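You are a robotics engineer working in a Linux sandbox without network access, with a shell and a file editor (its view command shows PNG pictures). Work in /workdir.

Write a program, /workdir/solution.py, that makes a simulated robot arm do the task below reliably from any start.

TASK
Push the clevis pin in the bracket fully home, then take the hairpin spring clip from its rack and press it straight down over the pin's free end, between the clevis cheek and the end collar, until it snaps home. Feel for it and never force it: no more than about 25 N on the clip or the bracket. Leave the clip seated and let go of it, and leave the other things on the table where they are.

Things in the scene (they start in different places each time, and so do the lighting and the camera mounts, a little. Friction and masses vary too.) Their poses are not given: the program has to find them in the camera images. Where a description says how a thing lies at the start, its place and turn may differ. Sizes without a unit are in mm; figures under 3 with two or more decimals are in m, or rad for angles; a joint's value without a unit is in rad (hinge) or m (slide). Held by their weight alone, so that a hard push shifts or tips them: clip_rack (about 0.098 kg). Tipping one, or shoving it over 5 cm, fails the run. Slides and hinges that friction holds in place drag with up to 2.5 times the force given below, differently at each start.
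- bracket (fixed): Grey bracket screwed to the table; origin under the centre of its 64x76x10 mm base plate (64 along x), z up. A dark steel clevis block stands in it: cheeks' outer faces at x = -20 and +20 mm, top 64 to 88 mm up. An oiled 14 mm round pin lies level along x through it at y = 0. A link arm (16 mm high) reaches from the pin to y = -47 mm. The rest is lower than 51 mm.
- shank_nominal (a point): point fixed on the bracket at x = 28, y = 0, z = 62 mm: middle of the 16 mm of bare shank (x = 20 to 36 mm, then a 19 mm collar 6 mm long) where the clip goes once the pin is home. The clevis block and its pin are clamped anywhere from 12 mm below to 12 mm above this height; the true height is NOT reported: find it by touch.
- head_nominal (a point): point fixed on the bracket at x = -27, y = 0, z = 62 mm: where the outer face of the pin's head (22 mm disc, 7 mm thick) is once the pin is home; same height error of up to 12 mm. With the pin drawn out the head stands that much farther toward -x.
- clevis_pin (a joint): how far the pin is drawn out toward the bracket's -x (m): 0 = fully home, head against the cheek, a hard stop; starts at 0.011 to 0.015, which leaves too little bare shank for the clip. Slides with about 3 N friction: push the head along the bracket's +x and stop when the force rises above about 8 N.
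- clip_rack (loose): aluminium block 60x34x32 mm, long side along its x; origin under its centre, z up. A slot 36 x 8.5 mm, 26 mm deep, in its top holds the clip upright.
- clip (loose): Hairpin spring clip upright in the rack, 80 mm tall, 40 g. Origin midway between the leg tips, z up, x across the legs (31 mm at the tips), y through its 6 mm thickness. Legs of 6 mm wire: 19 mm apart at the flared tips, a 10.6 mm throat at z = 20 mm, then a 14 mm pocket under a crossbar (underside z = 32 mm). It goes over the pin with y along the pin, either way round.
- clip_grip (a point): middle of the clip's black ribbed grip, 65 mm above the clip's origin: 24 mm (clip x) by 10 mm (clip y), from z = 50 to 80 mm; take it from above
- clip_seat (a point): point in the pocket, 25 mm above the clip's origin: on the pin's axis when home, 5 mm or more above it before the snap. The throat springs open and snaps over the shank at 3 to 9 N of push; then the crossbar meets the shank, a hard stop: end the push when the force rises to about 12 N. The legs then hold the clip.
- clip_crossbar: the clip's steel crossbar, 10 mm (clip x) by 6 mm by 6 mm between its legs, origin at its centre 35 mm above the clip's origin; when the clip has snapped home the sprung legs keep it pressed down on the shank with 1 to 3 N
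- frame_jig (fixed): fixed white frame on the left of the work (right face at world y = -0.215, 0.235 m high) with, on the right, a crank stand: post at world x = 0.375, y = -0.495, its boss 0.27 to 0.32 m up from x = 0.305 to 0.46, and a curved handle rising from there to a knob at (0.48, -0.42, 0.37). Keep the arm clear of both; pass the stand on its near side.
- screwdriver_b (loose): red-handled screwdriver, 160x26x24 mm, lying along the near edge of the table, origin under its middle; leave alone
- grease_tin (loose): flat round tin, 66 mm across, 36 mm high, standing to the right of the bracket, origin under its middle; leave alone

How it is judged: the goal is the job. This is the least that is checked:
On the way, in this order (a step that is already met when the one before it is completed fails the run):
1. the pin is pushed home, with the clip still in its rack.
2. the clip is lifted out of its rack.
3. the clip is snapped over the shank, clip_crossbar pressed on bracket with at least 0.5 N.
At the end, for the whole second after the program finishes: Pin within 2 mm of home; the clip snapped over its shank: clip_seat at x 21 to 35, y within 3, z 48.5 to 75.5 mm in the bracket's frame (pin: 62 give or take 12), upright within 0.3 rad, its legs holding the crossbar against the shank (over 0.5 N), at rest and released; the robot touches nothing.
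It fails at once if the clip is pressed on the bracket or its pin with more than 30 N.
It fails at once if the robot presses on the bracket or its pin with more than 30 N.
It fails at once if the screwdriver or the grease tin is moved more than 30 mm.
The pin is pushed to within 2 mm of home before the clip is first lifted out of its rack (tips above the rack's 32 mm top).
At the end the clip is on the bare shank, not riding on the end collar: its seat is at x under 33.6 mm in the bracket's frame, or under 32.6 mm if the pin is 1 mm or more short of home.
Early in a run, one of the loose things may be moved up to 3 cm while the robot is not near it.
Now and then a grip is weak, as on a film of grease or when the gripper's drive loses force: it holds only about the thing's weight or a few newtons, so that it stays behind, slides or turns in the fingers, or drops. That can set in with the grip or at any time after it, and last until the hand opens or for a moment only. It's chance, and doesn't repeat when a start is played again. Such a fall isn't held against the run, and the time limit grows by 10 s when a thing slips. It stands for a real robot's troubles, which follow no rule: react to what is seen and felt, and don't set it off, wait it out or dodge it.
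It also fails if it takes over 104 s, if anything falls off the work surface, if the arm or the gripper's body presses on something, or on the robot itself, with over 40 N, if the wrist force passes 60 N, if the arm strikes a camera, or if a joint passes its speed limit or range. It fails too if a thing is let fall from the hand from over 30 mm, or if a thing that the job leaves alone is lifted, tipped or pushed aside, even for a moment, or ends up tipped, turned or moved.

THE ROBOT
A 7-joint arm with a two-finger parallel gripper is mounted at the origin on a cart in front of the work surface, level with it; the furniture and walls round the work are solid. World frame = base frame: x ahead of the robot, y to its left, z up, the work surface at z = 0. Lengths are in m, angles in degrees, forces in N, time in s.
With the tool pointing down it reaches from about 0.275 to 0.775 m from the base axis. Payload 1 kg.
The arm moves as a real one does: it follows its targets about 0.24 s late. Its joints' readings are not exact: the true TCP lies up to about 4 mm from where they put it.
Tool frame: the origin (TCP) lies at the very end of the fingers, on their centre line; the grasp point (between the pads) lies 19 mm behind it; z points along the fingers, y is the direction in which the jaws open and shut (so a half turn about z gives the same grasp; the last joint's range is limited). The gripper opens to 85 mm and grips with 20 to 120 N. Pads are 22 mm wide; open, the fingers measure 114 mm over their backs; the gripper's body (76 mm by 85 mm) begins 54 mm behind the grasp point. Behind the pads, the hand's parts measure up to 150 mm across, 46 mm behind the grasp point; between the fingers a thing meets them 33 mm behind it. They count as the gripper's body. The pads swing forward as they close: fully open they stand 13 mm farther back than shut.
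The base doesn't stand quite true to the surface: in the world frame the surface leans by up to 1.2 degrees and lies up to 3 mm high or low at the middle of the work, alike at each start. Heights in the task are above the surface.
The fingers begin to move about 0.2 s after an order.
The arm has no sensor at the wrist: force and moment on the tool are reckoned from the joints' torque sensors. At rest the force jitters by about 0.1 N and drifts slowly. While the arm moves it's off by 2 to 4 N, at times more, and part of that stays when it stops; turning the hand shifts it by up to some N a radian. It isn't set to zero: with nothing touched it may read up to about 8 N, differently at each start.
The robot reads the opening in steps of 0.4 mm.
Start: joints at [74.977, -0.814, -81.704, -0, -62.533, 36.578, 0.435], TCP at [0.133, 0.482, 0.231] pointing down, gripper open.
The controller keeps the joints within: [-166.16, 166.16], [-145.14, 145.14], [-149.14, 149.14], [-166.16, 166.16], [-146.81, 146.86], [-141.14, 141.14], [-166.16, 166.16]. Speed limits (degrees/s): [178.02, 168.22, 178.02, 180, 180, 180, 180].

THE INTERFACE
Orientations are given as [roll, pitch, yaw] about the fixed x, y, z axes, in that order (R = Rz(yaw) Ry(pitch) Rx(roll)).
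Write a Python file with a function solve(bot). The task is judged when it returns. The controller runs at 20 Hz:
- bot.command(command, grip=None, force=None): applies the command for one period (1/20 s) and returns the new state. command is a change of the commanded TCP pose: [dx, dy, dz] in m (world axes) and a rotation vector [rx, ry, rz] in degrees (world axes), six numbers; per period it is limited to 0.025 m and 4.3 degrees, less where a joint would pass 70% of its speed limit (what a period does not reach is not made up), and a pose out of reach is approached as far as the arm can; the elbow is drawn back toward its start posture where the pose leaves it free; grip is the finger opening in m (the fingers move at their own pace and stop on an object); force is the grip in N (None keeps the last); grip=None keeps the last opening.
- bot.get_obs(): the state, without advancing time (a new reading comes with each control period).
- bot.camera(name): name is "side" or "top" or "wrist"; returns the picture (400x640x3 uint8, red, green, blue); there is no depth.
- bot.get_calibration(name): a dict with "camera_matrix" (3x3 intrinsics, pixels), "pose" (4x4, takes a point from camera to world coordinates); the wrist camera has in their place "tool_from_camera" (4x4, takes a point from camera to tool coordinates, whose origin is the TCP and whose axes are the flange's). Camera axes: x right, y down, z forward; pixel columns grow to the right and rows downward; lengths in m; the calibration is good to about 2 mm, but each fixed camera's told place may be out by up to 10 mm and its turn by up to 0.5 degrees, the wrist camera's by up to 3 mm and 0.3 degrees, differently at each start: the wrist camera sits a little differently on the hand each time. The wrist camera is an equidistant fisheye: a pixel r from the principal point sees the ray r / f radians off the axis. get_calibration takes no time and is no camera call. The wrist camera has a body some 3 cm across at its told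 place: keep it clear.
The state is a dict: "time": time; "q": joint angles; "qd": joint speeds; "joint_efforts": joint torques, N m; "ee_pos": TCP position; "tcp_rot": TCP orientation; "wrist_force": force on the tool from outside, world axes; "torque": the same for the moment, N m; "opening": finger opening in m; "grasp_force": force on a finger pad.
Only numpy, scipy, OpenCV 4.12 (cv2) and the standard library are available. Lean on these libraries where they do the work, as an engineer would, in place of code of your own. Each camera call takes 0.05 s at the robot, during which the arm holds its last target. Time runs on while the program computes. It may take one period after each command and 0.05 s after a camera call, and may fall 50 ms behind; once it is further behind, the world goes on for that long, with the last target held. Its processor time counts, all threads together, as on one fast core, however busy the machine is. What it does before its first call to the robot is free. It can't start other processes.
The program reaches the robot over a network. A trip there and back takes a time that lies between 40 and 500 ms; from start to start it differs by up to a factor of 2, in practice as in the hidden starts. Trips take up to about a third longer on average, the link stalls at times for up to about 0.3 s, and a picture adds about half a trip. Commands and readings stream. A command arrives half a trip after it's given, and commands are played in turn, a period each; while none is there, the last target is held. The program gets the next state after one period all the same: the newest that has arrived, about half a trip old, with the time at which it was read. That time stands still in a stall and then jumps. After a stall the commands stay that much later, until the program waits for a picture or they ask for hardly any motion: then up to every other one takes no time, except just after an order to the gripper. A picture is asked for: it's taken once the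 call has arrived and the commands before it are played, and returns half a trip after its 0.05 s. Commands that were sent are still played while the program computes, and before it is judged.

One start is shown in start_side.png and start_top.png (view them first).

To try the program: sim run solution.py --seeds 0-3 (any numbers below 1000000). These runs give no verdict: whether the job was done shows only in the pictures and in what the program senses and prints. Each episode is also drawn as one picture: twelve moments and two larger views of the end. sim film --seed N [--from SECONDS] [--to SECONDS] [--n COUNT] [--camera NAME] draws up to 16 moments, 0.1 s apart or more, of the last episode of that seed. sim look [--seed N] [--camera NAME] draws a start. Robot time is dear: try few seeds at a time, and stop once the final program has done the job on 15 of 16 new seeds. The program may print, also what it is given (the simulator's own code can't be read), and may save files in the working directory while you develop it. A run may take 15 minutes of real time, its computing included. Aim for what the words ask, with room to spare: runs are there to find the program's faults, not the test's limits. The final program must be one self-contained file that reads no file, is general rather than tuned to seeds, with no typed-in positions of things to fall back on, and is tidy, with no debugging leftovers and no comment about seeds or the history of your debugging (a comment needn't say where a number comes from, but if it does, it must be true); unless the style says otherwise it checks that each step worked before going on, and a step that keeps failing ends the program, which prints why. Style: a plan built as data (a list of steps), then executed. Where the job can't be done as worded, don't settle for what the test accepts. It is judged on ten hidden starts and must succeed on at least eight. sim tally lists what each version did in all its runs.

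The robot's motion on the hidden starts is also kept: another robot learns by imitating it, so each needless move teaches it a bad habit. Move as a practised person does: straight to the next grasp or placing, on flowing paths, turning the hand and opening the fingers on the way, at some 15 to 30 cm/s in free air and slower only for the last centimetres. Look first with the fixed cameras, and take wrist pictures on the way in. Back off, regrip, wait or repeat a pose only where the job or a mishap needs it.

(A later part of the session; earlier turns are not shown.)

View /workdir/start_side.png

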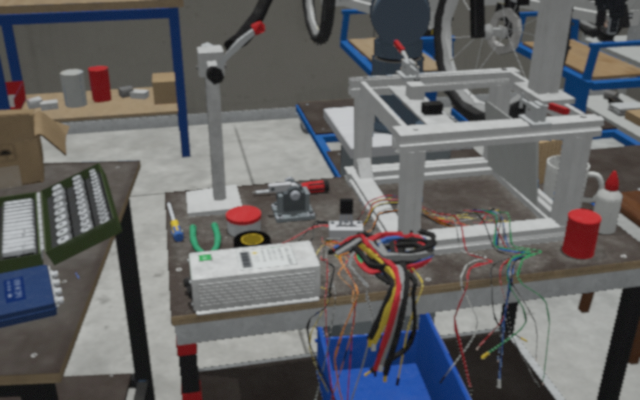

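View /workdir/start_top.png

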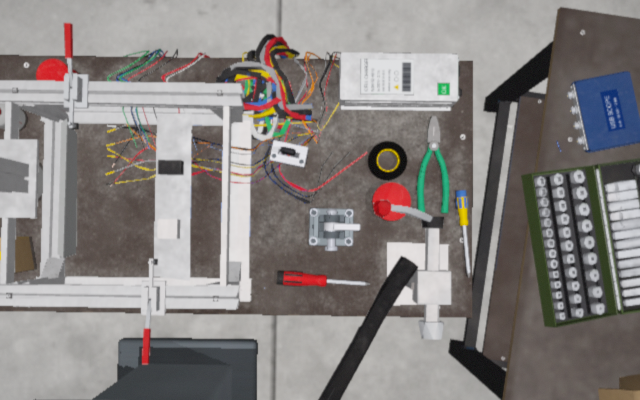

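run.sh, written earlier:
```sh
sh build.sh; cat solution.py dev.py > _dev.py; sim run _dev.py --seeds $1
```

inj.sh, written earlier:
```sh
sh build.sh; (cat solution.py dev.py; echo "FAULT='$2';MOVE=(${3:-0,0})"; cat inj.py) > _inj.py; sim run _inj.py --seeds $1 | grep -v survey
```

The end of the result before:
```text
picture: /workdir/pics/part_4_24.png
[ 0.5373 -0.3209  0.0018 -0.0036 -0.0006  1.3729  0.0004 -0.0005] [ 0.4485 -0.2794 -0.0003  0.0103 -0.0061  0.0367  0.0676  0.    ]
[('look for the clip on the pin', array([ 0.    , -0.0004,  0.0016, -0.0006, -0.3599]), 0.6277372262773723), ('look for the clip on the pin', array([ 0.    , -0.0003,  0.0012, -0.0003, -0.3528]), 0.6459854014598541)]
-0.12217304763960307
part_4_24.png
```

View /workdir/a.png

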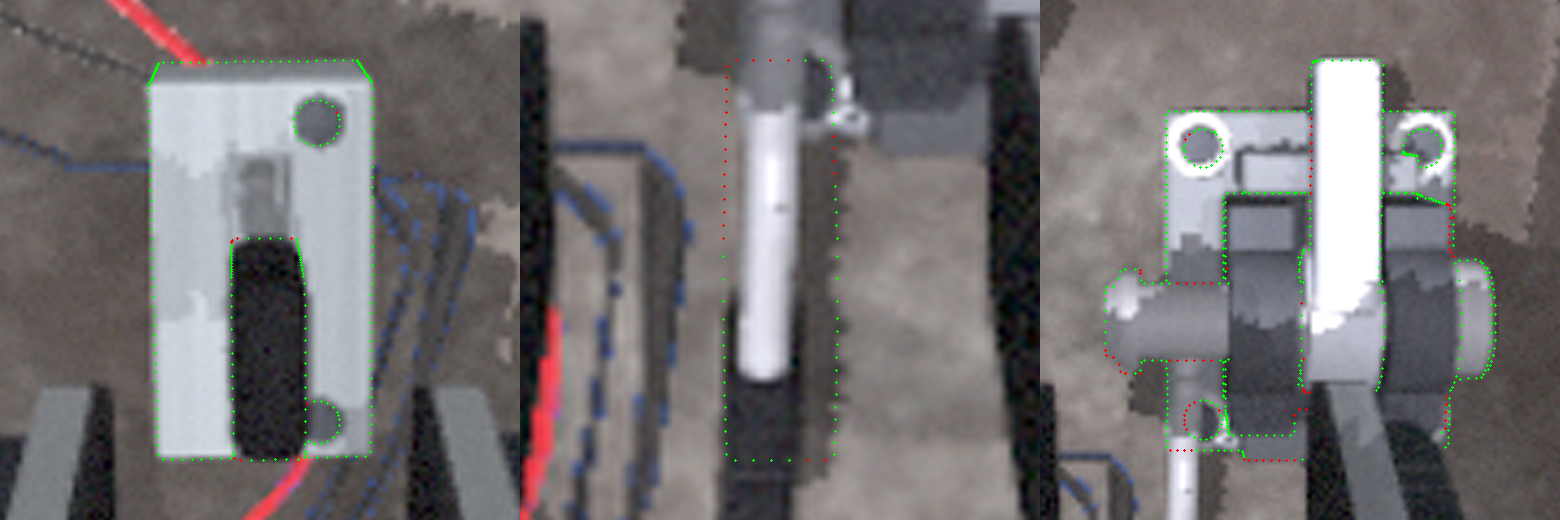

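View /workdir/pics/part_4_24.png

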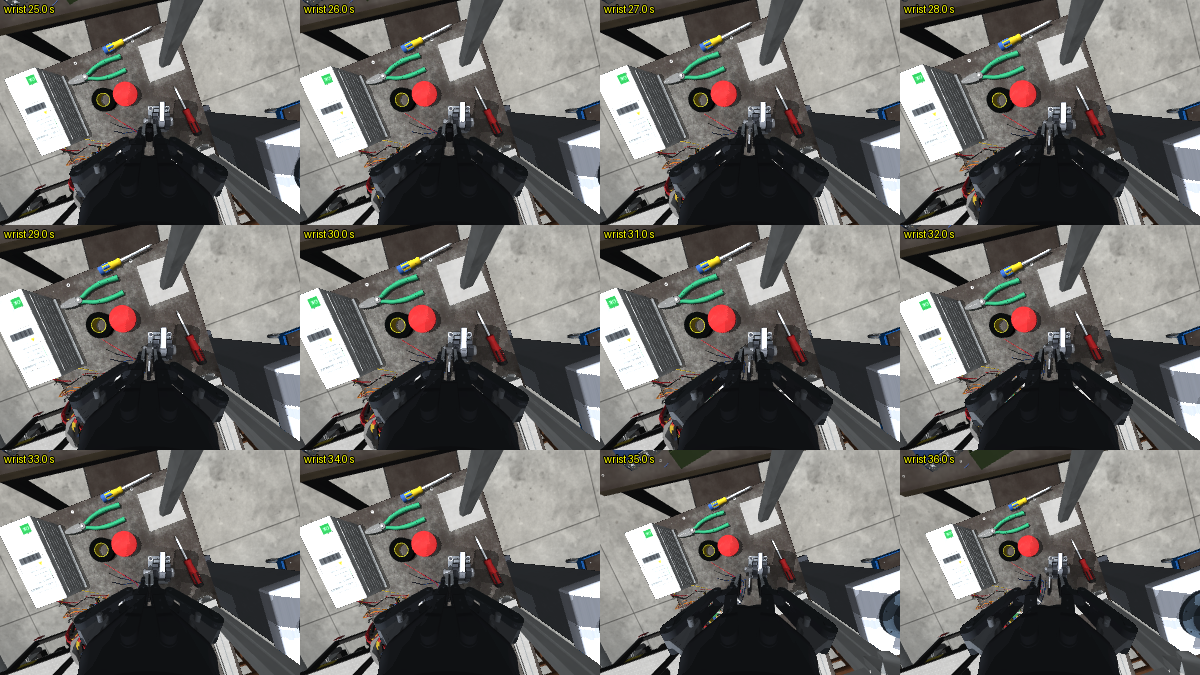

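```bash
cd /workdir && cat p_head.py p_arm.py p_job.py; cat run.sh inj.sh inj.py
```

```bash
cd /workdir && cat p_vis.py p_room.py
```

```text
"""Push a clevis pin home and secure it with a hairpin clip.

The parts are found by fitting the outlines of solid models to the pictures:
roughly in the top camera, then closely in the wrist camera.  Both pushes end
by feel.  The job itself is the list PLAN at the end of the file.
"""
from collections import Counter
from dataclasses import dataclass
from itertools import product
from typing import Callable

import cv2
import numpy as np
from scipy.interpolate import BSpline, make_interp_spline
from scipy.spatial.distance import cdist
from scipy.spatial.transform import Rotation

cv2.setNumThreads(1)

MM = 1e-3
DEG = np.pi / 180
X, Y, Z, ROLL, PITCH, YAW = range(6)    # of a model's parameters
HEADING, LEAN = 3, 4                    # of a place of the hand, after X, Y, Z
UP = np.array([0.0, 0.0, 1.0])


def pose(position=(0, 0, 0), rpy=(0, 0, 0)):
    T = np.eye(4)
    T[:3, :3] = Rotation.from_euler("xyz", rpy).as_matrix()
    T[:3, 3] = position
    return T


def apply(T, points):
    return np.asarray(points, float) @ T[:3, :3].T + T[:3, 3]


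def unit(v):
    return v / np.linalg.norm(v, axis=-1, keepdims=True)


# ---------------------------------------------------------------------- motion

PERIOD = 0.05
CRUISE, ACCELERATION = 0.28, 0.7
EASING = 3.5            # m/s gained per m from a careful start or end
TURN_LENGTH = 0.22      # m of path that a radian of turning counts for
FEEL_SPEED, CREEP_SPEED = 0.02, 0.0014
STIFFNESS = 5000        # N/m of the arm at the TCP, roughly


class Mishap(Exception):
    """A step did not work; `remedy` names the steps to run in its place."""

    def __init__(self, reason, remedy=()):
        super().__init__(reason)
        self.remedy = remedy


@dataclass
class Stroke:
    """A push by feel.

    The arm yields like a spring, so keeping the target only a short lead ahead
    of the measured position bounds the force however late the readings come.
    """
    lead: float         # on the way
    last_lead: float    # close to the expected stop
    stop_force: float
    margin: float       # how far from the expected place the stop may be


class Arm:
    def __init__(self, bot):
        self.bot = bot
        self.state = bot.get_obs()
        self.commanded = self.tool
        self.place = np.r_[self.state["ee_pos"], (self.state["tcp_rot"][2] + 90) * DEG, 0.0]
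        self.fingers, self.order = None, {}
        self.watch = None       # called after every period
        self.trip = 0.3         # s, there and back over the network
        self.resting_force = self.state["wrist_force"]

    @property
    def tool(self):
        return pose(self.state["ee_pos"], np.multiply(self.state["tcp_rot"], DEG))

    @property
    def opening(self):
        return self.state["opening"]

    def set_fingers(self, opening, force):
        """A new order goes out with the next command."""
        if (opening, force) != self.fingers:
            self.fingers, self.order = (opening, force), {"grip": opening, "force": force}

    def send(self, place):
        target = hand_pose(place)
        turn = Rotation.from_matrix(target[:3, :3] @ self.commanded[:3, :3].T).as_rotvec(degrees=True)
        self.state = self.bot.command([*(target - self.commanded)[:3, 3], *turn], **self.order)
        self.commanded, self.place, self.order = target, np.array(place), {}
        if self.watch:
            self.watch()

    def wait(self, done, patience):
        """Hold still until done() or for `patience` seconds; tell whether it came true."""
        for _ in range(round(patience / PERIOD)):
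            self.send(self.place)
            if done():
                return True
        return False

    def settle(self, tolerance):
        """Wait until the arm will be within the tolerance by the time the next order reaches it."""
        slack = min(tolerance * np.exp(self.trip / 0.16), 0.012)
        if not self.wait(lambda: np.linalg.norm(self.state["ee_pos"] - self.place[:3]) < slack, 2.5):
            raise Mishap("the arm does not reach its target")

    def travel(self, corners, first_speed=CRUISE, last_speed=CRUISE):
        """Flow through the corners, easing away from `first_speed` and down to `last_speed`."""
        path = curve([self.place, *corners], 200)
        steps = np.diff(path, axis=0) * (1, 1, 1, TURN_LENGTH, TURN_LENGTH)
        lengths = np.linalg.norm(steps, axis=1) + 1e-9
        along = np.r_[0, np.cumsum(lengths)]
        bend = np.linalg.norm(np.diff(steps / lengths[:, None], axis=0), axis=1) / lengths[1:]
        limit = np.r_[0, np.minimum(CRUISE, np.sqrt(ACCELERATION / (bend + 1e-6))), 0]
        limit = np.minimum(limit, np.minimum(first_speed + EASING * along, last_speed + EASING * (along[-1] - along)))
        speed = np.sqrt(np.min(limit ** 2 + 2 * ACCELERATION * np.abs(along[:, None] - along), axis=1))
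        times = np.r_[0, np.cumsum(2 * lengths / (speed[:-1] + speed[1:]))]
        ticks = np.linspace(0, times[-1], int(times[-1] / PERIOD) + 2)[1:]
        for place in make_interp_spline(times, path, k=1)(ticks):
            self.send(place)

    def feel(self, direction, free, expected, stroke):
        """Push along `direction` up to a hard stop and ease off.

        The first `free` metres touch nothing and zero the force; the stop must
        stand out from the drag felt after them.  Returns how far the stop lay
        beyond the expected one, or None if there was none.
        """
        start, sent, error = self.place.copy(), 0.0, None
        idle, sliding, track = [-self.resting_force @ direction], [0.0], []
        for _ in range(round(15 / PERIOD)):
            now, reached = self.state["time"], (self.state["ee_pos"] - start[:3]) @ direction
            fresh, early = not track or now > track[-1][0], reached < expected - stroke.margin
            reading = -self.state["wrist_force"] @ direction
            force = reading - np.median(idle[-9:])
            if fresh:
                track.append((now, reached))
            stalled = reached - np.interp(now - 0.25, *np.transpose(track)) < 0.3 * MM
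            if fresh and reached < free and force < 5:
                idle.append(reading)
            elif fresh and early and not stalled:
                sliding.append(force)
            drag = np.clip(np.median(sliding[-15:]), 0, 10)
            needed = max(stroke.stop_force + (4 if early else 0), drag + 4)
            if force > needed + (0 if stalled else 3):
                error = reached - expected
                break
            if reached > expected + stroke.margin:
                break
            loaded = reached + drag / STIFFNESS
            allowed = max(loaded + stroke.last_lead, min(loaded + stroke.lead, expected - MM))
            creep = CREEP_SPEED if fresh and sent < reached + 0.01 else 0.0
            sent += np.clip(allowed - sent, creep * PERIOD, FEEL_SPEED * PERIOD)
            self.send(start + np.r_[direction * sent, 0, 0])
        self.send(start + np.r_[direction * reached, 0, 0])
        return error

    def picture(self, camera):
        picture = self.bot.camera(camera)
        self.state = self.bot.get_obs()
        return picture

    def wrist_picture(self):
        """Come to rest in free air and take a picture."""
        self.settle(0.6 * MM)
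        picture = self.picture("wrist")
        self.resting_force = self.state["wrist_force"]
        self.commanded = self.tool
        return picture


# --------------------------------------------------------------------- the job

# Over the frame, close to the base so as to miss the lever that hangs from the frame's column.
OVER_THE_FRAME = np.array([(0.185, 0.29, 0.35, 125 * DEG, 0), (0.22, 0.09, 0.39, 75 * DEG, 0),
                           (0.27, -0.11, 0.37, 30 * DEG, 0)])
LANE_MIDDLE, LANE_REACH = (0.50, -0.33), (0.11, 0.21)   # the table between the frame and the crank stand
WIDE_OPEN, CLIP_OPENING, EASED_OPENING = 0.085, 0.030, 0.020
HOLDING = (0.006, 0.0135)   # openings with the clip between the pads
GRIP_FORCE = 22
HOLD_Z = 53 * MM            # height of the TCP in the frame of the gripped clip
PADS_Z = 67 * MM            # and of the middle of the pads' hold
SNAP_TRAVEL = 12 * MM       # from resting on the shank to home
PIN_STROKE = Stroke(lead=5 * MM, last_lead=2.2 * MM, stop_force=9, margin=3 * MM)
CLIP_STROKE = Stroke(lead=4 * MM, last_lead=1.7 * MM, stop_force=11, margin=6 * MM)
SECOND_STROKE = Stroke(lead=2 * MM, last_lead=1.7 * MM, stop_force=12, margin=9 * MM)

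# Remedies: the steps to run after a mishap.  The plan resumes at the last one.
PUSH_AGAIN = ["back off the pin", "look at the pin"]
FETCH_AGAIN = ["go back to the rack", "look at the clip"]
GRIP_AGAIN = ["ease the fingers", "grip the clip"]
AIM_AGAIN = ["lift the clip off", "line the clip up"]
PRESS_AGAIN = ["slide up the clip", "grip the clip on the pin", "press once more", "let go"]
RESEAT = ["reach for the clip on the pin", "grip the clip on the pin", "press once more", "let go"]
FIND_ON_PIN = ["rise over the pin", "look for the clip on the pin", *RESEAT]


def raised(place, height):
    return place + (0, 0, height, 0, 0)


def at_height(place, height):
    return raised(place, height - place[Z])


class Job:
    """What is known about the scene, and the actions that the plan is made of."""

    def __init__(self, bot):
        self.top, self.wrist = bot.get_calibration("top"), bot.get_calibration("wrist")
        self.arm = Arm(bot)
        self.mount = np.array(self.wrist["tool_from_camera"])
        self.bracket = self.rack = None             # model parameters
        self.first_view = self.last_view = None     # of the bracket, before and after the push
        self.clip = self.held = None                # the clip's pose in the world and in the hand
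        self.push_opening = 0.0
        self.seat_tilt = 0.0                        # of the clip, about the pin

    # Seeing

    @property
    def pin(self):
        """The bracket's frame, raised to the pin's axis."""
        return bracket_parts(self.bracket)[1][0]

    @property
    def seated_clip(self):
        return self.pin @ pose((SHANK_X, 0, 0), (0, self.seat_tilt, -np.pi / 2)) @ pose(-SEAT_Z * UP)

    def view(self, picture):
        tool = self.arm.tool
        fingers = finger_parts(tool, self.arm.opening, FINGERTIP + FINGER_LINKS)
        return View(picture, self.wrist["camera_matrix"], tool @ self.mount, True, fingers)

    def correct_mount(self, picture):
        """Shift the wrist camera's told place so that the fingertips are seen where they are."""
        opening = self.arm.opening
        tips = Model(lambda p: finger_parts(pose(p), opening, FINGERTIP), np.array([.002, .002, .001]))
        view = View(picture, self.wrist["camera_matrix"], self.mount, True,
                    finger_parts(np.eye(4), opening, FINGER_LINKS))
        shift, fit = refine(tips, search(tips, [np.zeros(3)], view, 0.007), [view])
        if fit > GOOD_FIT:
            self.mount[:3, 3] -= shift

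    def check_hold(self, view):
        """Follow the clip if it has slid in the fingers."""
        tool = self.arm.tool
        clip, change, fit = find_clip(view, tool @ self.held, PADS_Z, (.001, .0001, .002, .002, .002),
                                      {Z: np.arange(-21, 10, 3) * MM})
        if fit > CLEAR_FIT and abs(change[Z]) > 4.5 * MM:
            print("The clip has slid in the fingers; allowing for it.")
            self.held = np.linalg.inv(tool) @ clip

    # Places

    @property
    def safe_height(self):
        """A height of the TCP at which the empty fingers pass over the bracket and the clip."""
        return max(self.pin[2, 3] + CLEVIS_TOP, self.rack[Z] + 6 * MM + TOP_Z) + 0.035

    def pushing_place(self, gap, lean):
        """Where the pushing finger stands `gap` short of the home position of the pin's head."""
        if self.push_opening:
            x, depth = HEAD_X + self.push_opening / 2, 7 * MM + tip_setback(self.push_opening)
        else:
            x, depth = HEAD_X - FINGER_THICKNESS, 13 * MM
        tip = apply(self.pin, (x - gap, -depth * np.sin(lean), -depth * np.cos(lean)))
        return np.r_[tip, self.bracket[YAW], lean]

    def pin_lookout(self):
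        point = apply(self.pin, (-0.04 if self.push_opening else -0.06, 0, 0.065))
        heading = self.bracket[YAW]
        wanted = best_lean([self.pushing_place(gap, 0)[:3] for gap in (0, 0.02)], heading)
        return np.r_[point, heading, best_lean([point], heading, wanted)]

    def clear_of_pin(self):
        return raised(self.arm.place - np.r_[4 * MM * self.pin[:3, 0], 0, 0], 0.005)

    def holding_place(self, clip, lean):
        heading = np.arctan(clip[1, 1] / clip[0, 1])    # jaws on the flat sides of the grip
        along = hand_pose([0, 0, 0, heading, lean])[:3, 2]
        return np.r_[apply(clip, PADS_Z * UP) + (PADS_Z - HOLD_Z) * along, heading, lean]

    def gripping_place(self):
        """Where to take the clip, with a lean that also leaves room for seating it."""
        place = self.holding_place(self.clip, 0)
        seat = apply(self.pin, (SHANK_X, 0, HOLD_Z - SEAT_Z))
        lean, seat_lean = best_lean_pair(room_by_lean([place[:3], place[:3] + 0.04 * UP], place[HEADING]),
                                         room_by_lean([seat, seat + 0.045 * UP], self.bracket[YAW]))
        self.seat_tilt = lean - seat_lean
        return self.holding_place(self.clip, lean)

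    def seating_place(self, height):
        """Where the hand holds the clip `height` short of home."""
        tool = self.seated_clip @ pose(height * UP) @ np.linalg.inv(self.held)
        return np.r_[tool[:3, 3], self.bracket[YAW], np.arcsin(tool[2, 0])]

    def seat_lookout(self):
        return self.seating_place(SEAT_Z + CLEVIS_TOP + 0.012)

    def pin_clip_lookout(self):
        """Above the seated clip, clear of it."""
        return raised(self.seating_place(0), 0.055)

    # Actions on the pin

    def survey(self):
        began = self.arm.state["time"]
        view = View(self.arm.picture("top"), self.top["camera_matrix"], self.top["pose"])
        self.arm.trip = np.clip(self.arm.state["time"] - began - PERIOD, 0.04, 0.5)

        def find(name, model, rest):
            nominal = np.r_[LANE_MIDDLE, 0, 0, 0, rest]
            guess = search(model, varied(nominal, {YAW: np.arange(-36, 37, 9) * DEG}), view, LANE_REACH)
            params, fit = refine(model, guess, [view], reaches=(2, 1.5, 1.5))
            if fit < 0.3:
                raise Mishap(f"the {name} is not seen from above", ["survey"])
            nominal[[X, Y, YAW]] = params[[X, Y, YAW]]
            return nominal

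        self.bracket = find("bracket", BRACKET, (0, 0.062, 0.013))
        self.rack = find("rack", STOCKED_RACK, (np.pi / 2, 0, 0))

    def reach_in(self):
        # With the rack behind the pin's head there is more room for one open finger than for two shut ones.
        behind = apply(np.linalg.inv(self.pin), self.rack[:3])[X] < 0
        self.push_opening = WIDE_OPEN if behind else 0.0
        self.arm.set_fingers(self.push_opening, 40)
        lookout = self.pin_lookout()
        gate = np.array([np.clip(lookout[X] - 0.04, 0.31, 0.40), -0.275, 0.31, 0, 0])
        self.arm.travel(detour([*OVER_THE_FRAME, gate], [lookout]))

    def look_at_pin(self):
        picture = self.arm.wrist_picture()
        self.correct_mount(picture)
        view = self.view(picture)
        offsets = {YAW: np.arange(-8, 9, 4) * DEG, PIN_HEIGHT: (-0.008, 0, 0.008)}
        params, fit = locate(BRACKET, self.bracket, offsets, view)
        if fit < GOOD_FIT:
            raise Mishap("the bracket is not seen from close by", ["look at the pin"])
        self.rack[:3] += (params - self.bracket)[:3]    # the top camera's error is common to both
        self.bracket, self.first_view = params, view
        view.screens.append((self.pin, PIN_SWEEP))

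    def push_pin(self):
        gap = max(self.bracket[PIN_DRAWN], 0.0) + 5 * MM
        lean = best_lean([self.pushing_place(g, 0)[:3] for g in (0, gap)], self.bracket[YAW], self.arm.place[LEAN])
        start = self.pushing_place(gap, lean)
        self.arm.travel([at_height(start, self.arm.place[Z] - 0.005), raised(start, 0.04), start], last_speed=0.06)
        self.arm.settle(4 * MM)
        error = self.arm.feel(self.pin[:3, 0], 3 * MM, gap, PIN_STROKE)
        if error is None or error < -PIN_STROKE.margin:
            raise Mishap("the pin's stop is not felt where it should be", PUSH_AGAIN)
        self.bracket[PIN_DRAWN] = 0.0

    def back_off_pin(self):
        clear = self.clear_of_pin()
        self.arm.travel([clear, raised(clear, 0.06), self.pin_lookout()], first_speed=0.05)

    # Actions on the clip

    def go_to_rack(self):
        self.clip = rack_parts(self.rack)[1][0]
        lookout = at_height(self.gripping_place(), self.safe_height)
        clear = self.clear_of_pin()
        top = at_height(clear, self.safe_height + 0.015)
        corners = detour([clear, (clear + top) / 2, top], [lookout])

        def set_fingers_once_clear():
            if self.arm.place[Z] > self.pin[2, 3] + 0.04:
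                self.arm.set_fingers(CLIP_OPENING, GRIP_FORCE)

        self.arm.watch = set_fingers_once_clear
        self.arm.travel(corners, first_speed=0.05)

    def look_at_clip(self):
        view = self.view(self.arm.wrist_picture())
        offsets = {YAW: np.arange(-15, 16, 5) * DEG}
        params, fit = locate(STOCKED_RACK, self.rack, offsets, view, bracket_parts(self.bracket))
        if fit < GOOD_FIT:
            raise Mishap("the rack is not seen from close by", FETCH_AGAIN)
        self.rack, self.clip = params, rack_parts(params)[1][0]
        spread, leans = (.001, .0005, .001, .03, .03), np.arange(-0.12, 0.13, 0.04)
        if find_clip(view, self.clip, 0, spread, {X: (0,)})[2] < CLEAR_FIT:
            clip, _, fit = find_clip(view, self.clip, 0, spread, {ROLL: leans, PITCH: leans})
            if fit < CLEAR_FIT:
                aside = np.linalg.norm((self.gripping_place() - self.arm.place)[:2]) > 0.008
                raise Mishap("the clip is not seen in its rack", FETCH_AGAIN if aside else ())
            self.clip = clip

    def return_to_rack(self):
        self.arm.set_fingers(CLIP_OPENING, GRIP_FORCE)
        if self.arm.opening > HOLDING[0]:
            self.open_fingers(CLIP_OPENING)
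        lookout = at_height(self.gripping_place(), self.safe_height)
        self.arm.travel([at_height(self.arm.place, max(self.arm.place[Z], self.safe_height)), lookout])

    def descend_to(self, place):
        height = self.arm.place[Z] - place[Z]
        self.arm.travel([raised(place, 0.95 * height), raised(place, 0.6 * height), place], last_speed=0.06)
        self.arm.settle(4 * MM)

    def reach_for_clip(self):
        self.descend_to(self.gripping_place())

    def open_fingers(self, opening=EASED_OPENING):
        self.arm.set_fingers(opening, GRIP_FORCE)
        if not self.arm.wait(lambda: self.arm.opening > HOLDING[1], 2.0):
            raise Mishap("the fingers do not open")

    def close_fingers(self, if_empty, if_weak):
        arm = self.arm
        arm.set_fingers(0.0, GRIP_FORCE)
        firm = arm.wait(lambda: arm.state["grasp_force"] > 0.5 * GRIP_FORCE and arm.opening < HOLDING[1], 1.8)
        if arm.opening < HOLDING[0]:
            raise Mishap("the fingers closed on nothing", if_empty)
        if not firm:
            raise Mishap("the grip is not firm", if_weak)
        # The jaws centre and square the clip; only its place and turn along the pads are left open.
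        held = np.linalg.inv(arm.tool) @ self.clip
        self.held = pose(held[:3, 3] * (1, 0, 1), (np.pi, -np.arctan2(held[0, 2], -held[2, 2]), 0))

    def grip_clip(self):
        self.close_fingers(FETCH_AGAIN, GRIP_AGAIN)

    def watch_hold(self, remedy):
        """Break off the step as soon as the fingers close on nothing."""
        def check():
            if self.arm.opening < HOLDING[0]:
                raise Mishap("the clip has slipped out of the fingers", remedy)

        self.arm.watch = check
        check()

    def carry_clip(self):
        self.watch_hold(FETCH_AGAIN)
        lookout = self.seat_lookout()
        top = at_height(self.arm.place, max(self.arm.place[Z] + 0.095, lookout[Z] + 0.01))
        self.arm.travel(detour([raised(self.arm.place, 0.05), top], [lookout]), first_speed=0.008)
        self.last_view = self.view(self.arm.wrist_picture())

    def lift_clip_off(self):
        self.watch_hold(FIND_ON_PIN)
        self.arm.travel([self.seat_lookout()], first_speed=0.008)
        self.last_view = self.view(self.arm.wrist_picture())

    def line_up(self):
        self.watch_hold(FIND_ON_PIN)
        view = self.last_view
        self.check_hold(view)
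        view.screens.append((self.arm.tool @ self.held, CLIP_HULL))
        params, fit = refine(BRACKET, self.bracket, [self.first_view, view])
        if fit < GOOD_FIT:
            raise Mishap("the bracket is not seen under the clip", AIM_AGAIN)
        if params[PIN_DRAWN] > 2.5 * MM:
            raise Mishap("the pin is not home")
        self.bracket = params
        self.arm.travel([self.seating_place(SEAT_Z + 0.018), self.seating_place(SEAT_Z)], last_speed=0.025)

    def press(self, stroke, short_of_home):
        self.watch_hold(FIND_ON_PIN)
        down = -self.seated_clip[:3, 2]
        distance = (self.seating_place(short_of_home) - self.arm.place)[:3] @ down
        error = self.arm.feel(down, distance - 0.016, distance, stroke)
        if error is None:
            raise Mishap("the clip slides in the fingers", PRESS_AGAIN)
        if error < -stroke.margin:
            raise Mishap("the clip is stopped short of home", AIM_AGAIN)

    def press_clip(self):
        self.press(CLIP_STROKE, 0.0)

    def let_go(self):
        self.open_fingers(CLIP_OPENING)
        self.arm.travel([self.pin_clip_lookout()], first_speed=0.06)

    def see_clip_on_pin(self, height, leans):
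        """Find the clip standing about `height` short of home; return how it differs from that pose."""
        view = self.view(self.arm.wrist_picture())
        offsets = {Y: np.arange(-4, 5, 2) * MM, ROLL: leans, PITCH: np.arange(-0.45, 0.46, 0.075)}
        self.clip, change, fit = find_clip(view, self.seated_clip @ pose(height * UP), SEAT_Z - height,
                                           (.0005, .002, .002, .03, .05), offsets)
        if fit < CLEAR_FIT:
            raise Mishap("the clip is not seen on the shank")
        return change

    def check_clip(self):
        change = self.see_clip_on_pin(0.0, (0,))
        if abs(change[PITCH] + self.seat_tilt) > 0.22:
            raise Mishap("the clip leans on the shank", RESEAT)

    # Actions on a clip that stands loose on the pin

    def slide_up_clip(self):
        """Open just enough for a fresh grip, so that the pads still keep the clip from falling."""
        self.open_fingers()
        self.clip = self.seated_clip @ pose(SNAP_TRAVEL * UP)
        self.arm.travel([self.holding_place(self.clip, self.arm.place[LEAN])])
        self.arm.settle(2 * MM)

    def rise_over_pin(self):
        self.arm.set_fingers(CLIP_OPENING, GRIP_FORCE)
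        self.arm.travel([self.pin_clip_lookout()])

    def look_for_clip_on_pin(self):
        self.see_clip_on_pin(SNAP_TRAVEL, (-0.2, -0.1, 0, 0.1, 0.2))

    def reach_for_clip_on_pin(self):
        place = self.holding_place(self.clip, 0)
        towards_left = np.arcsin(self.clip[:3, 2] @ self.pin[:3, 1])
        wanted = self.seating_place(0)[LEAN] + self.seat_tilt + towards_left
        self.descend_to(self.holding_place(self.clip, best_lean([place[:3]], place[HEADING], wanted)))

    def grip_clip_on_pin(self):
        """Grip the clip, ease it up so as not to press, and stand it upright by turning it about the pin."""
        self.arm.resting_force = self.arm.state["wrist_force"]
        self.close_fingers(FIND_ON_PIN, PRESS_AGAIN)
        height = (np.linalg.inv(self.pin) @ self.clip @ pose(SEAT_Z * UP))[2, 3]
        lift = 4 * MM
        self.arm.travel([self.arm.place + np.r_[lift * self.clip[:3, 2], 0, 0]], first_speed=0.008)
        self.arm.settle(MM)
        self.arm.travel([self.seating_place(height + lift)], first_speed=0.008, last_speed=0.02)
        self.arm.settle(MM)

    def press_once_more(self):
        """The clip may be anywhere from resting on the shank to home already."""
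        self.press(SECOND_STROKE, 0.4 * SNAP_TRAVEL)


# -------------------------------------------------------------------- the plan

@dataclass
class Step:
    name: str
    action: Callable


PLAN = [
    Step("survey", Job.survey),
    Step("reach in", Job.reach_in),
    Step("look at the pin", Job.look_at_pin),
    Step("push the pin home", Job.push_pin),
    Step("go to the rack", Job.go_to_rack),
    Step("look at the clip", Job.look_at_clip),
    Step("reach for the clip", Job.reach_for_clip),
    Step("grip the clip", Job.grip_clip),
    Step("carry the clip", Job.carry_clip),
    Step("line the clip up", Job.line_up),
    Step("press the clip home", Job.press_clip),
    Step("let go", Job.let_go),
    Step("check the clip", Job.check_clip),
]
REMEDY_STEPS = [
    Step("back off the pin", Job.back_off_pin),
    Step("go back to the rack", Job.return_to_rack),
    Step("ease the fingers", Job.open_fingers),
    Step("lift the clip off", Job.lift_clip_off),
    Step("slide up the clip", Job.slide_up_clip),
    Step("rise over the pin", Job.rise_over_pin),
    Step("look for the clip on the pin", Job.look_for_clip_on_pin),
    Step("reach for the clip on the pin", Job.reach_for_clip_on_pin),
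    Step("grip the clip on the pin", Job.grip_clip_on_pin),
    Step("press once more", Job.press_once_more),
]
TRIES = 3


def solve(bot):
    job = Job(bot)
    by_name = {step.name: step for step in PLAN + REMEDY_STEPS}
    todo, failures = list(PLAN), Counter()
    while todo:
        step = todo.pop(0)
        job.arm.watch = None
        try:
            step.action(job)
        except Mishap as mishap:
            failures[step.name] += 1
            if not mishap.remedy or failures[step.name] >= TRIES:
                print(f"Stopped at '{step.name}': {mishap}.")
                return
            print(f"At '{step.name}': {mishap}; trying again.")
            *first, resume = [by_name[name] for name in mishap.remedy]
            todo = first + PLAN[PLAN.index(resume):]
    print("The pin is home and the clip is seated.")
sh build.sh; cat solution.py dev.py > _dev.py; sim run _dev.py --seeds $1
sh build.sh; (cat solution.py dev.py; echo "FAULT='$2';MOVE=(${3:-0,0})"; cat inj.py) > _inj.py; sim run _inj.py --seeds $1 | grep -v survey

S=dict(n=0,weak=False,used=set())
_cmd=Proxy.command
def command(s,c,**k):
    st=D['step'];o=s.b.get_obs()
    def once(x):
        if x in FAULT and x not in S['used']:S['used'].add(x);print('INJECT',x,round(o['time'],1));return True
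    if k.get('grip',0)>0:S['weak']=False
    if st=='grip the clip' and k.get('grip')==0 and once('stay'):k['grip']=.0115;S['weak']='stay';S['z']=o['ee_pos'][2]
    if S['weak']=='stay' and o['ee_pos'][2]>S['z']+.03:k['grip']=0;S['weak']=False
    if st=='press the clip home':
        S['n']+=1
        if S['n']==45 and once('slide'):k['grip']=.0112
    if st=='line the clip up' and once('drop'):k['grip']=.0115;S['n2']=8
    if 'n2' in S:
        S['n2']-=1
        if S['n2']==0:k['grip']=0
    o=dict(_cmd(s,c,**k))
    if S['weak']=='stay' and o['opening']<.0125:o['grasp_force']=25
    return o
Proxy.command=command
if 'moved' in FAULT:
    _a=PLAN[0].action
    def sv(j):_a(j);j.rack[:2]+=MOVE
    PLAN[0].action=sv
def around(name,fn):
    st=[s for s in PLAN if s.name==name][0];f=st.action
    def g(j):
        if name in S['used']:return f(j)
        S['used'].add(name);print('INJECT at',name);fn(j,f)
    st.action=g
if 'shift' in FAULT:
    def fn(j,f):j.clip=j.clip@pose((0,0,.010));f(j)
    around('reach for the clip',fn)
if 'tilt' in FAULT:
    def fn(j,f):
        t=j.seat_tilt;j.arm.travel([j.seating_place(.004)],first_speed=.01);j.arm.settle(.001);j.seat_tilt+=.28;j.arm.travel([j.seating_place(.004)],first_speed=.01,last_speed=.02);j.arm.settle(.002);f(j);j.seat_tilt=t
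    around('let go',fn)
if 'false' in FAULT:
    def fn(j,f):f(j);raise Mishap('fake',PUSH_AGAIN)
    around('push the pin home',fn)
    def fn(j,f):f(j);raise Mishap('fake',AIM_AGAIN)
    around('press the clip home',fn)
```

```text
# ---------------------------------------------------------------- solid models

BLACK, DARK, TABLE, GREY, STEEL, BRIGHT = range(6)    # shades, darkest first


class Prism:
    """A convex outline extruded along an axis; given in mm, kept in m.

    The outline runs counter-clockwise in the two axes that follow `axis`.
    """

    def __init__(self, shade, axis, span, outline, spacing=1.5):
        a = np.array(outline, float) * MM
        b = np.roll(a, -1, axis=0)
        lo, hi = np.array(span) * MM
        n = len(a)

        def lift(uv, w):
            return np.roll(np.column_stack([np.full(len(uv), w), uv]), axis, axis=1)

        sides = lift(unit((b - a)[:, ::-1] * [1, -1]), 0.0)
        self.shade = shade
        self.normals = np.vstack([sides, -np.eye(3)[axis], np.eye(3)[axis]])
        self.offsets = np.r_[np.sum(sides * lift(a, 0.0), axis=1), -lo, hi]
        starts = np.vstack([lift(a, lo), lift(a, hi), lift(a, lo)])
        ends = np.vstack([lift(b, lo), lift(b, hi), lift(a, hi)])
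        side = np.arange(n)
        faces = np.column_stack([np.tile(side, 3), np.r_[[n] * n, [n + 1] * n, np.roll(side, 1)]])
        counts = np.maximum(1, np.linalg.norm(ends - starts, axis=1) // (spacing * MM)).astype(int)
        along = np.concatenate([(np.arange(c) + 0.5) / c for c in counts])[:, None]
        edge = np.repeat(np.arange(3 * n), counts)
        self.points = starts[edge] + along * (ends - starts)[edge]
        self.tangents = unit(ends - starts)[edge]
        self.faces = faces[edge]
        self.centre = starts.mean(axis=0) + np.eye(3)[axis] * (hi - lo) / 6

    def outline(self, eye):
        """Points of the outline seen from `eye`, and the outward normal at each."""
        front = self.normals @ eye > self.offsets
        rim = front[self.faces[:, 0]] != front[self.faces[:, 1]]
        points = self.points[rim]
        out = unit(np.cross(points - eye, self.tangents[rim]))
        return points, out * np.sign(np.sum(out * (points - self.centre), axis=1))[:, None]

    def hit(self, eye, rays):
        """Distance from `eye` to the prism along each ray; inf for a miss."""
        slope = self.normals @ rays.T + 1e-12
        t = (self.offsets - self.normals @ eye)[:, None] / slope
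        enter = np.where(slope < 0, t, 0.0).max(axis=0)
        leave = np.where(slope > 0, t, np.inf).min(axis=0)
        return np.where(enter < leave, enter, np.inf)


def box(shade, x, y, z):
    return Prism(shade, 2, z, [(x[0], y[0]), (x[1], y[0]), (x[1], y[1]), (x[0], y[1])])


def disc(shade, axis, span, radius, centre=(0, 0)):
    angle = np.arange(20) * np.pi / 10
    return Prism(shade, axis, span, centre + radius * np.column_stack([np.cos(angle), np.sin(angle)]))


BASE = [box(GREY, (-32, 32), (-38, 38), (0, 6.5)), box(GREY, (-16.5, 16.5), (-29.5, 29.5), (6.5, 25.5))]
BASE += [box(GREY, (-16.5, 16.5), y, (25.5, 47.5)) for y in ((-29.5, -22.5), (22.5, 29.5))]
BASE += [disc(DARK, 2, (9, 11.5), 4.2, (x, y)) for x in (-24, 24) for y in (-30, 30)]
CHEEKS = ((-20, -8), (8, 20))
CLEVIS = [box(DARK, x, (-21, 21), (-20.5, 1)) for x in CHEEKS]
CLEVIS += [disc(DARK, 0, x, 13.3) for x in CHEEKS]
CLEVIS += [box(DARK, (-20, 20), (-21, 21), (-35.5, -20.5)), disc(BRIGHT, 0, (-6.4, 6.4), 13),
           Prism(BRIGHT, 0, (-5.5, 5.5), [(-46.5, 3), (0, -0.5), (0, 11.5), (-46.5, 15)])]
PIN = [disc(STEEL, 0, span, radius) for span, radius in
       (((-27, -26), 10), ((-26, -20), 11), ((-20, 36), 7), ((36, 39.5), 9.5), ((39.5, 42), 6.5))]
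PIN_SWEEP = [disc(STEEL, 0, (-44, -20), 12.5), disc(STEEL, 0, (20, 44), 11)]    # wherever the pin may be
RACK = [box(BRIGHT, (-30, 30), (-17, 17), (0, 32))]
RACK += [disc(DARK, 2, (32, 32.5), 3.5, (x, 8.5)) for x in (-24, 24)]
GRIP_OUTLINE = [(51, -12), (74, -12), (78.5, -9), (78.5, 9), (74, 12), (51, 12)]
GRIP = [Prism(BLACK, 1, (-4.5, 4.5), GRIP_OUTLINE)]
FINE_GRIP = [Prism(BLACK, 1, (-4.5, 4.5), GRIP_OUTLINE, spacing=0.4)]
CLIP_HULL = [box(STEEL, (-15, 15), (-4, 4), (0, 80))]
PAD = [(-37.5, -11), (-3, -11), (0, -9.5), (0, 9.5), (-3, 11), (-37.5, 11)]
FINGERTIP = [Prism(BLACK, 1, (0, 1.3), PAD), Prism(STEEL, 1, (1.3, 6.5), PAD),
             box(BLACK, (-4.8, 4.8), (6.5, 14), (-46, -3))]
FINGER_LINKS = [box(BLACK, (-14, 14), (2, 62), (-110, -43))]

HEAD_X, SHANK_X = -27 * MM, 28 * MM     # in the bracket's frame, with the pin home
CLEVIS_TOP = 15 * MM                    # above the pin's axis
SEAT_Z, TOP_Z = 25 * MM, 80 * MM        # in the clip's frame
FINGER_THICKNESS = 14.5 * MM


@dataclass
class Model:
    """A thing to be found: `parts(params)` lists its rigid parts as (pose, prisms)."""
    parts: Callable
    spread: np.ndarray      # how far each parameter may be from its first guess


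def bracket_parts(p):
    """p: x, y, z, roll, pitch, yaw, height of the pin, how far the pin is drawn out."""
    base = pose(p[:3], p[3:6])
    return [(base, BASE), (base @ pose((0, 0, p[6])), CLEVIS), (base @ pose((-p[7], 0, p[6])), PIN)]


def rack_parts(p):
    """p: x, y, z, roll, pitch, yaw, the clip's shift along its slot and its lean across it."""
    rack = pose(p[:3], p[3:6])
    return [(rack, RACK), (rack @ pose((p[6], 0, 6 * MM), (p[7], 0, 0)), GRIP)]


def tip_setback(opening):
    """How far behind the TCP the fingers end: they swing back as they open."""
    return 57.2 * MM - np.sqrt((57.5 * MM) ** 2 - (opening / 2 - 5.7 * MM) ** 2)


def finger_parts(tool, opening, prisms):
    return [(tool @ pose(rpy=(0, 0, turn)) @ pose((0, opening / 2, -tip_setback(opening))), prisms)
            for turn in (0, np.pi)]


PIN_HEIGHT, PIN_DRAWN = 6, 7
BRACKET = Model(bracket_parts, np.array([.02, .02, .004, .012, .012, .2, .012, .01]))
STOCKED_RACK = Model(rack_parts, np.array([.02, .02, .004, .012, .012, .2, .001, .04]))


# ---------------------------------------------------------------------- vision

GOOD_FIT, CLEAR_FIT = 0.45, 0.62    # shares of a model's edges that are found in a picture


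class View:
    """A picture, its camera, and the parts that may hide things in it."""

    def __init__(self, picture, matrix, camera, fisheye=False, screens=()):
        self.focal, self.centre = matrix[0, 0], matrix[:2, 2]
        self.camera, self.fisheye, self.screens = camera, fisheye, list(screens)
        self.eye = camera[:3, 3]
        # In blue the grey metal stands out from the brown table; the logarithm evens out shadows.
        self.level = cv2.GaussianBlur(np.log(picture[:, :, 2].astype(np.float32) + 15), (0, 0), 0.7)
        self.slope = self.gradient(self.level)

    @staticmethod
    def gradient(level):
        return cv2.merge([cv2.Sobel(level, cv2.CV_32F, 1 - k, k, scale=0.125) for k in (0, 1)])

    def project(self, points):
        q = (points - self.eye) @ self.camera[:3, :3]
        r = np.hypot(q[..., 0], q[..., 1]) + 1e-12
        scale = np.arctan2(r, q[..., 2]) / r if self.fisheye else 1 / q[..., 2]
        return self.centre + self.focal * q[..., :2] * scale[..., None]

    def back_project(self, pixel, height):
        """The point at a given height that is seen at a pixel."""
        v = (pixel - self.centre) / self.focal
        r = np.linalg.norm(v)
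        ray = self.camera[:3, :3] @ (np.r_[v * np.sinc(r / np.pi), np.cos(r)] if self.fisheye else np.r_[v, 1])
        return self.eye + ray * (height - self.eye[2]) / ray[2]


class Edges:
    """The visible borders between shades on a model, as seen in one view."""

    def __init__(self, view, parts, others=()):
        self.view = view
        scene = [(T, prism) for T, prisms in [*parts, *others, *view.screens] for prism in prisms]
        inverses = [np.linalg.inv(T) for T, _ in scene]
        eyes = [apply(inverse, view.eye) for inverse in inverses]
        group = np.array([k for k, (_, prisms) in enumerate(parts) for _ in prisms])
        rims = [prism.outline(eye) for (_, prism), eye in zip(scene[:len(group)], eyes)]
        owner = np.repeat(np.arange(len(rims)), [len(points) for points, _ in rims])
        world = np.vstack([apply(T, points) for (T, _), (points, _) in zip(scene, rims)])
        out = np.vstack([normals @ T[:3, :3].T for (T, _), (_, normals) in zip(scene, rims)])

        rays = unit(np.vstack([world - 0.4 * MM * out, world + 0.8 * MM * out]) - view.eye)
        depth = np.array([prism.hit(eye, rays @ T[:3, :3]) for (T, prism), eye in zip(scene, eyes)])
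        nearest = np.where(np.isfinite(depth.min(axis=0)), depth.argmin(axis=0), -1)
        inside, outside = np.split(nearest, 2)
        shades = np.array([prism.shade for _, prism in scene] + [TABLE])
        contrast = shades[outside] - shades[inside]
        first_screen = len(scene) - sum(len(prisms) for _, prisms in view.screens)
        pixels = view.project(world)
        framed = np.all((pixels > 2) & (pixels < np.array(view.level.shape[::-1]) - 3), axis=1)
        keep = (inside == owner) & (outside < first_screen) & (contrast != 0) & framed

        self.group = group[owner][keep]
        self.local = np.vstack([points for points, _ in rims])[keep]
        self.points, self.pixels = world[keep], pixels[keep]
        brighter = (out * np.sign(contrast)[:, None])[keep]
        self.normals = unit(view.project(world[keep] + 0.1 * MM * brighter) - self.pixels)

    def project(self, parts):
        T = np.array([T for T, _ in parts])[self.group]
        return self.view.project(np.einsum("nij,nj->ni", T[:, :3, :3], self.local) + T[:, :3, 3])

    def match(self, pixels, reach):
        """For each point: the distance along its normal to the picture's edge, and that edge's weight."""
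        steps = np.arange(-reach - 0.5, reach + 0.6, 0.5)
        probes = (pixels[:, None] + steps[:, None] * self.normals[:, None]).astype(np.float32)
        rise = np.sum(cv2.remap(self.view.slope, probes, None, cv2.INTER_LINEAR) * self.normals[:, None], axis=2)
        before, at, after = rise[:, :-2], rise[:, 1:-1], rise[:, 2:]
        strength = np.where((at >= before) & (at > after) & (at > 0.015), at / np.hypot(at, 0.05), 0.0)
        best = np.arange(len(pixels)), np.argmax(strength * np.exp(-(steps[1:-1] / reach) ** 2), axis=1)
        shift = (before - after)[best] / np.minimum((before - 2 * at + after)[best], -1e-6) / 4
        return steps[1:-1][best[1]] + np.clip(shift, -0.25, 0.25), strength[best]


def search(model, guesses, view, radius, others=()):
    """Slide each guess up to `radius` (m; x and y of the picture) and return the best match."""
    blurred = View.gradient(cv2.GaussianBlur(view.level, (0, 0), 0.9))
    unit_slope = blurred / np.sqrt(np.sum(blurred ** 2, axis=2, keepdims=True) + 0.04 ** 2)
    best_score, best = -np.inf, guesses[0]
    for guess in guesses:
        edges = Edges(view, model.parts(guess), others)
        if len(edges.pixels) < 30:
            continue
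        middle = edges.points.mean(axis=0)
        reach = np.ceil(np.multiply(radius, (1, 1)) * view.focal / np.linalg.norm(middle - view.eye)).astype(int)
        pixels = np.rint(edges.pixels).astype(int)
        corner = pixels.min(axis=0)
        size = np.ptp(pixels, axis=0) + 1
        template = np.zeros((size[1], size[0], 2), np.float32)
        np.add.at(template, tuple((pixels - corner).T[::-1]), edges.normals)
        crop = np.c_[np.eye(2), reach - corner].astype(float)
        window = cv2.warpAffine(unit_slope, crop, tuple(size + 2 * reach), flags=cv2.INTER_NEAREST)
        _, score, _, at = cv2.minMaxLoc(cv2.matchTemplate(window, template, cv2.TM_CCORR) / len(pixels))
        if score > best_score:
            best_score, best = score, guess.copy()
            best[:3] += view.back_project(view.project(middle) + at - reach, middle[2]) - middle
    return best


def refine(model, guess, views, others=(), reaches=(4, 3, 2, 2, 1.5, 1.5)):
    """Fit the model's edges to the views; return its parameters and the share of edges found in the last."""
    params = guess.copy()
    for k, reach in enumerate(reaches):
        parts = model.parts(params)
        if k % 3 == 0:
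            edge_sets = [Edges(view, parts, others) for view in views]
            if min(len(edges.pixels) for edges in edge_sets) < 20:
                return params, 0.0
        nudged = [model.parts(params + 1e-3 * step) for step in np.diag(model.spread)]
        rows, targets = [np.eye(len(params))], [(guess - params) / model.spread]
        for edges in edge_sets:
            pixels = edges.project(parts)
            error, strength = edges.match(pixels, reach)
            slopes = [np.sum((edges.project(p) - pixels) * edges.normals, axis=1) / 1e-3 for p in nudged]
            weight = 0.5 * strength / np.sqrt(1 + (2 * error / reach) ** 2)
            rows.append(np.column_stack(slopes) * weight[:, None])
            targets.append(error * weight)
        params += np.linalg.lstsq(np.vstack(rows), np.concatenate(targets), rcond=None)[0] * model.spread
    return params, float(np.mean((strength > 0.3) & (np.abs(error) < 1.2)))


def varied(params, offsets):
    """Copies of the parameters with every mix of the offsets, given as {index: values}."""
    steps = np.eye(len(params))[list(offsets)]
    return [params + np.array(mix) @ steps for mix in product(*offsets.values())]


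def locate(model, guess, offsets, view, others=()):
    """Find a model close to the guess or, if that is doubtful, up to some 4 cm from it."""
    def attempt(centre, grid):
        guesses = varied(np.r_[centre, guess[2:]], {**offsets, X: grid, Y: grid})
        return refine(model, search(model, guesses, view, 0.016, others), [view], others)

    params, fit = attempt(guess[:2], (0,))
    if np.linalg.norm(params[:2] - guess[:2]) > 0.008:      # the search may have stopped at its own border
        params, fit = attempt(params[:2], (0,))
    if fit > CLEAR_FIT:
        return params, fit
    return max((params, fit), attempt(guess[:2], np.linspace(-0.03, 0.03, 4)), key=lambda result: result[1])


def find_clip(view, frame, pivot, spread, offsets):
    """Fit the clip's black grip near the pose `frame`.

    The parameters are shifts along x, y, z and turns about x, y at the height
    `pivot`.  Returns the clip's pose, the parameters and the share of edges found.
    """
    def parts(p):
        return [(frame @ pose(p[:3] + pivot * UP, (p[ROLL], p[PITCH], 0)) @ pose(-pivot * UP), FINE_GRIP)]

    model = Model(parts, np.array(spread))
    params, fit = refine(model, search(model, varied(np.zeros(5), offsets), view, 0), [view], reaches=(3, 2, 1.5))
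    return parts(params)[0][0], params, fit


# ------------------------------------------------------------ room for the arm

FRAME_FACE_Y, FRAME_TOP = -0.215, 0.235
CRANK_BALLS = np.vstack([       # x, y, z, radius: post, boss, handle, knob
    np.linspace((0.375, -0.495, 0.10, 0.02), (0.375, -0.495, 0.27, 0.02), 10),
    np.linspace((0.32, -0.495, 0.295, 0.033), (0.45, -0.495, 0.295, 0.033), 8),
    np.linspace((0.465, -0.485, 0.305, 0.014), (0.48, -0.435, 0.36, 0.014), 5),
    (0.48, -0.42, 0.37, 0.018)])
HAND_BALLS = np.array([         # in the tool frame: knuckles, body, last link, camera
    (0, -0.048, -0.08, 0.024), (0, 0.048, -0.08, 0.024), (0, 0, -0.10, 0.043), (0, 0, -0.13, 0.043),
    (0, 0, -0.16, 0.038), (0, 0, -0.19, 0.031), (0, 0, -0.22, 0.031), (0, 0, -0.25, 0.031),
    (0, 0, -0.28, 0.031), (0.08, 0, -0.143, 0.02)])
WRIST_DISTANCE = 0.312          # from the TCP to the wrist joint, whose housing sticks out to the right
HOUSING_OFFSETS, HOUSING_RADIUS = np.array([0.0, 0.03, 0.06, 0.088]), 0.045
LEANS = np.arange(-12, 26) * DEG
TIGHT, ROOMY = 0.012, 0.025     # clearances


def hand_pose(places):
    """Tool poses for places (x, y, z, heading, lean).

    The jaws open along the heading, the camera is on its right, and a positive
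    lean tips the wrist to its left.
    """
    places = np.asarray(places, float)
    turn = Rotation.from_euler("ZX", places[..., 3:] * (1, -1)) * Rotation.from_euler("xz", (np.pi, -np.pi / 2))
    T = np.tile(np.eye(4), (*places.shape[:-1], 1, 1))
    T[..., :3, :3], T[..., :3, 3] = turn.as_matrix(), places[..., :3]
    return T


def clearance(places):
    """For each place, the least distance of the hand and wrist from the frame and the crank stand."""
    tool = hand_pose(places)
    hand = HAND_BALLS[:, :3] @ tool[:, :3, :3].transpose(0, 2, 1) + tool[:, None, :3, 3]
    wrist = tool[:, :3, 3] - WRIST_DISTANCE * tool[:, :3, 2]
    right = unit(np.cross(tool[:, :3, 2], wrist * (1, 1, 0)))
    centres = np.hstack([hand, wrist[:, None] + HOUSING_OFFSETS[:, None] * right[:, None]])
    radii = np.r_[HAND_BALLS[:, 3], [HOUSING_RADIUS] * len(HOUSING_OFFSETS)]
    frame = np.hypot(np.maximum(FRAME_FACE_Y - centres[..., 1], 0), np.maximum(centres[..., 2] - FRAME_TOP, 0))
    crank = np.min(cdist(centres.reshape(-1, 3), CRANK_BALLS[:, :3]) - CRANK_BALLS[:, 3], axis=1)
    return np.min(np.minimum(frame, crank.reshape(frame.shape)) - radii, axis=1)


def comfort(room):
    return 3 * np.minimum(room, TIGHT) + np.minimum(room, ROOMY)


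def room_by_lean(points, heading):
    """For each of LEANS, the least clearance with the TCP at any of the points."""
    return np.min([clearance([[*point, heading, lean] for lean in LEANS]) for point in points], axis=0)


def best_lean(points, heading, wanted=0.0):
    """The lean nearest to the wanted one that leaves good room at all the points."""
    return LEANS[np.argmax(comfort(room_by_lean(points, heading)) - 0.01 * np.abs(LEANS - wanted))]


def best_lean_pair(first_room, second_room):
    """Leans for taking the clip and for seating it.

    Their difference tilts the seated clip, so they differ only where room is tight.
    """
    tilt = np.abs(LEANS[:, None] - LEANS)
    merit = comfort(np.minimum(first_room[:, None], second_room)) - 0.01 * np.abs(LEANS) - 0.17 * tilt
    return LEANS[list(np.unravel_index(np.argmax(np.where(tilt < 8.5 * DEG, merit, -np.inf)), merit.shape))]


def curve(corners, count):
    """Places along a smooth curve that rounds off the corners of a polyline."""
    degree = min(2, len(corners) - 1)
    knots = np.r_[[0] * degree, np.linspace(0, 1, len(corners) - degree + 1), [1] * degree]
    return BSpline(knots, np.array(corners), degree)(np.linspace(0, 1, count))


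def detour(before, after):
    """Join two runs of corners by one more, placed so that the curve has good room."""
    middle = (before[-1] + after[0]) / 2

    def merit(change):
        room = clearance(curve([*before[-2:], middle + change, *after[:2]], 30)[5:-5]).min()
        return comfort(room) - 0.05 * abs(change[Y]) - 0.01 * abs(change[LEAN])

    changes = varied(np.zeros(5), {Y: (-0.02, 0, 0.02, 0.04), LEAN: np.array([-5, 0, 5, 10, 15]) * DEG})
    return [*before, middle + max(changes, key=merit), *after]
```

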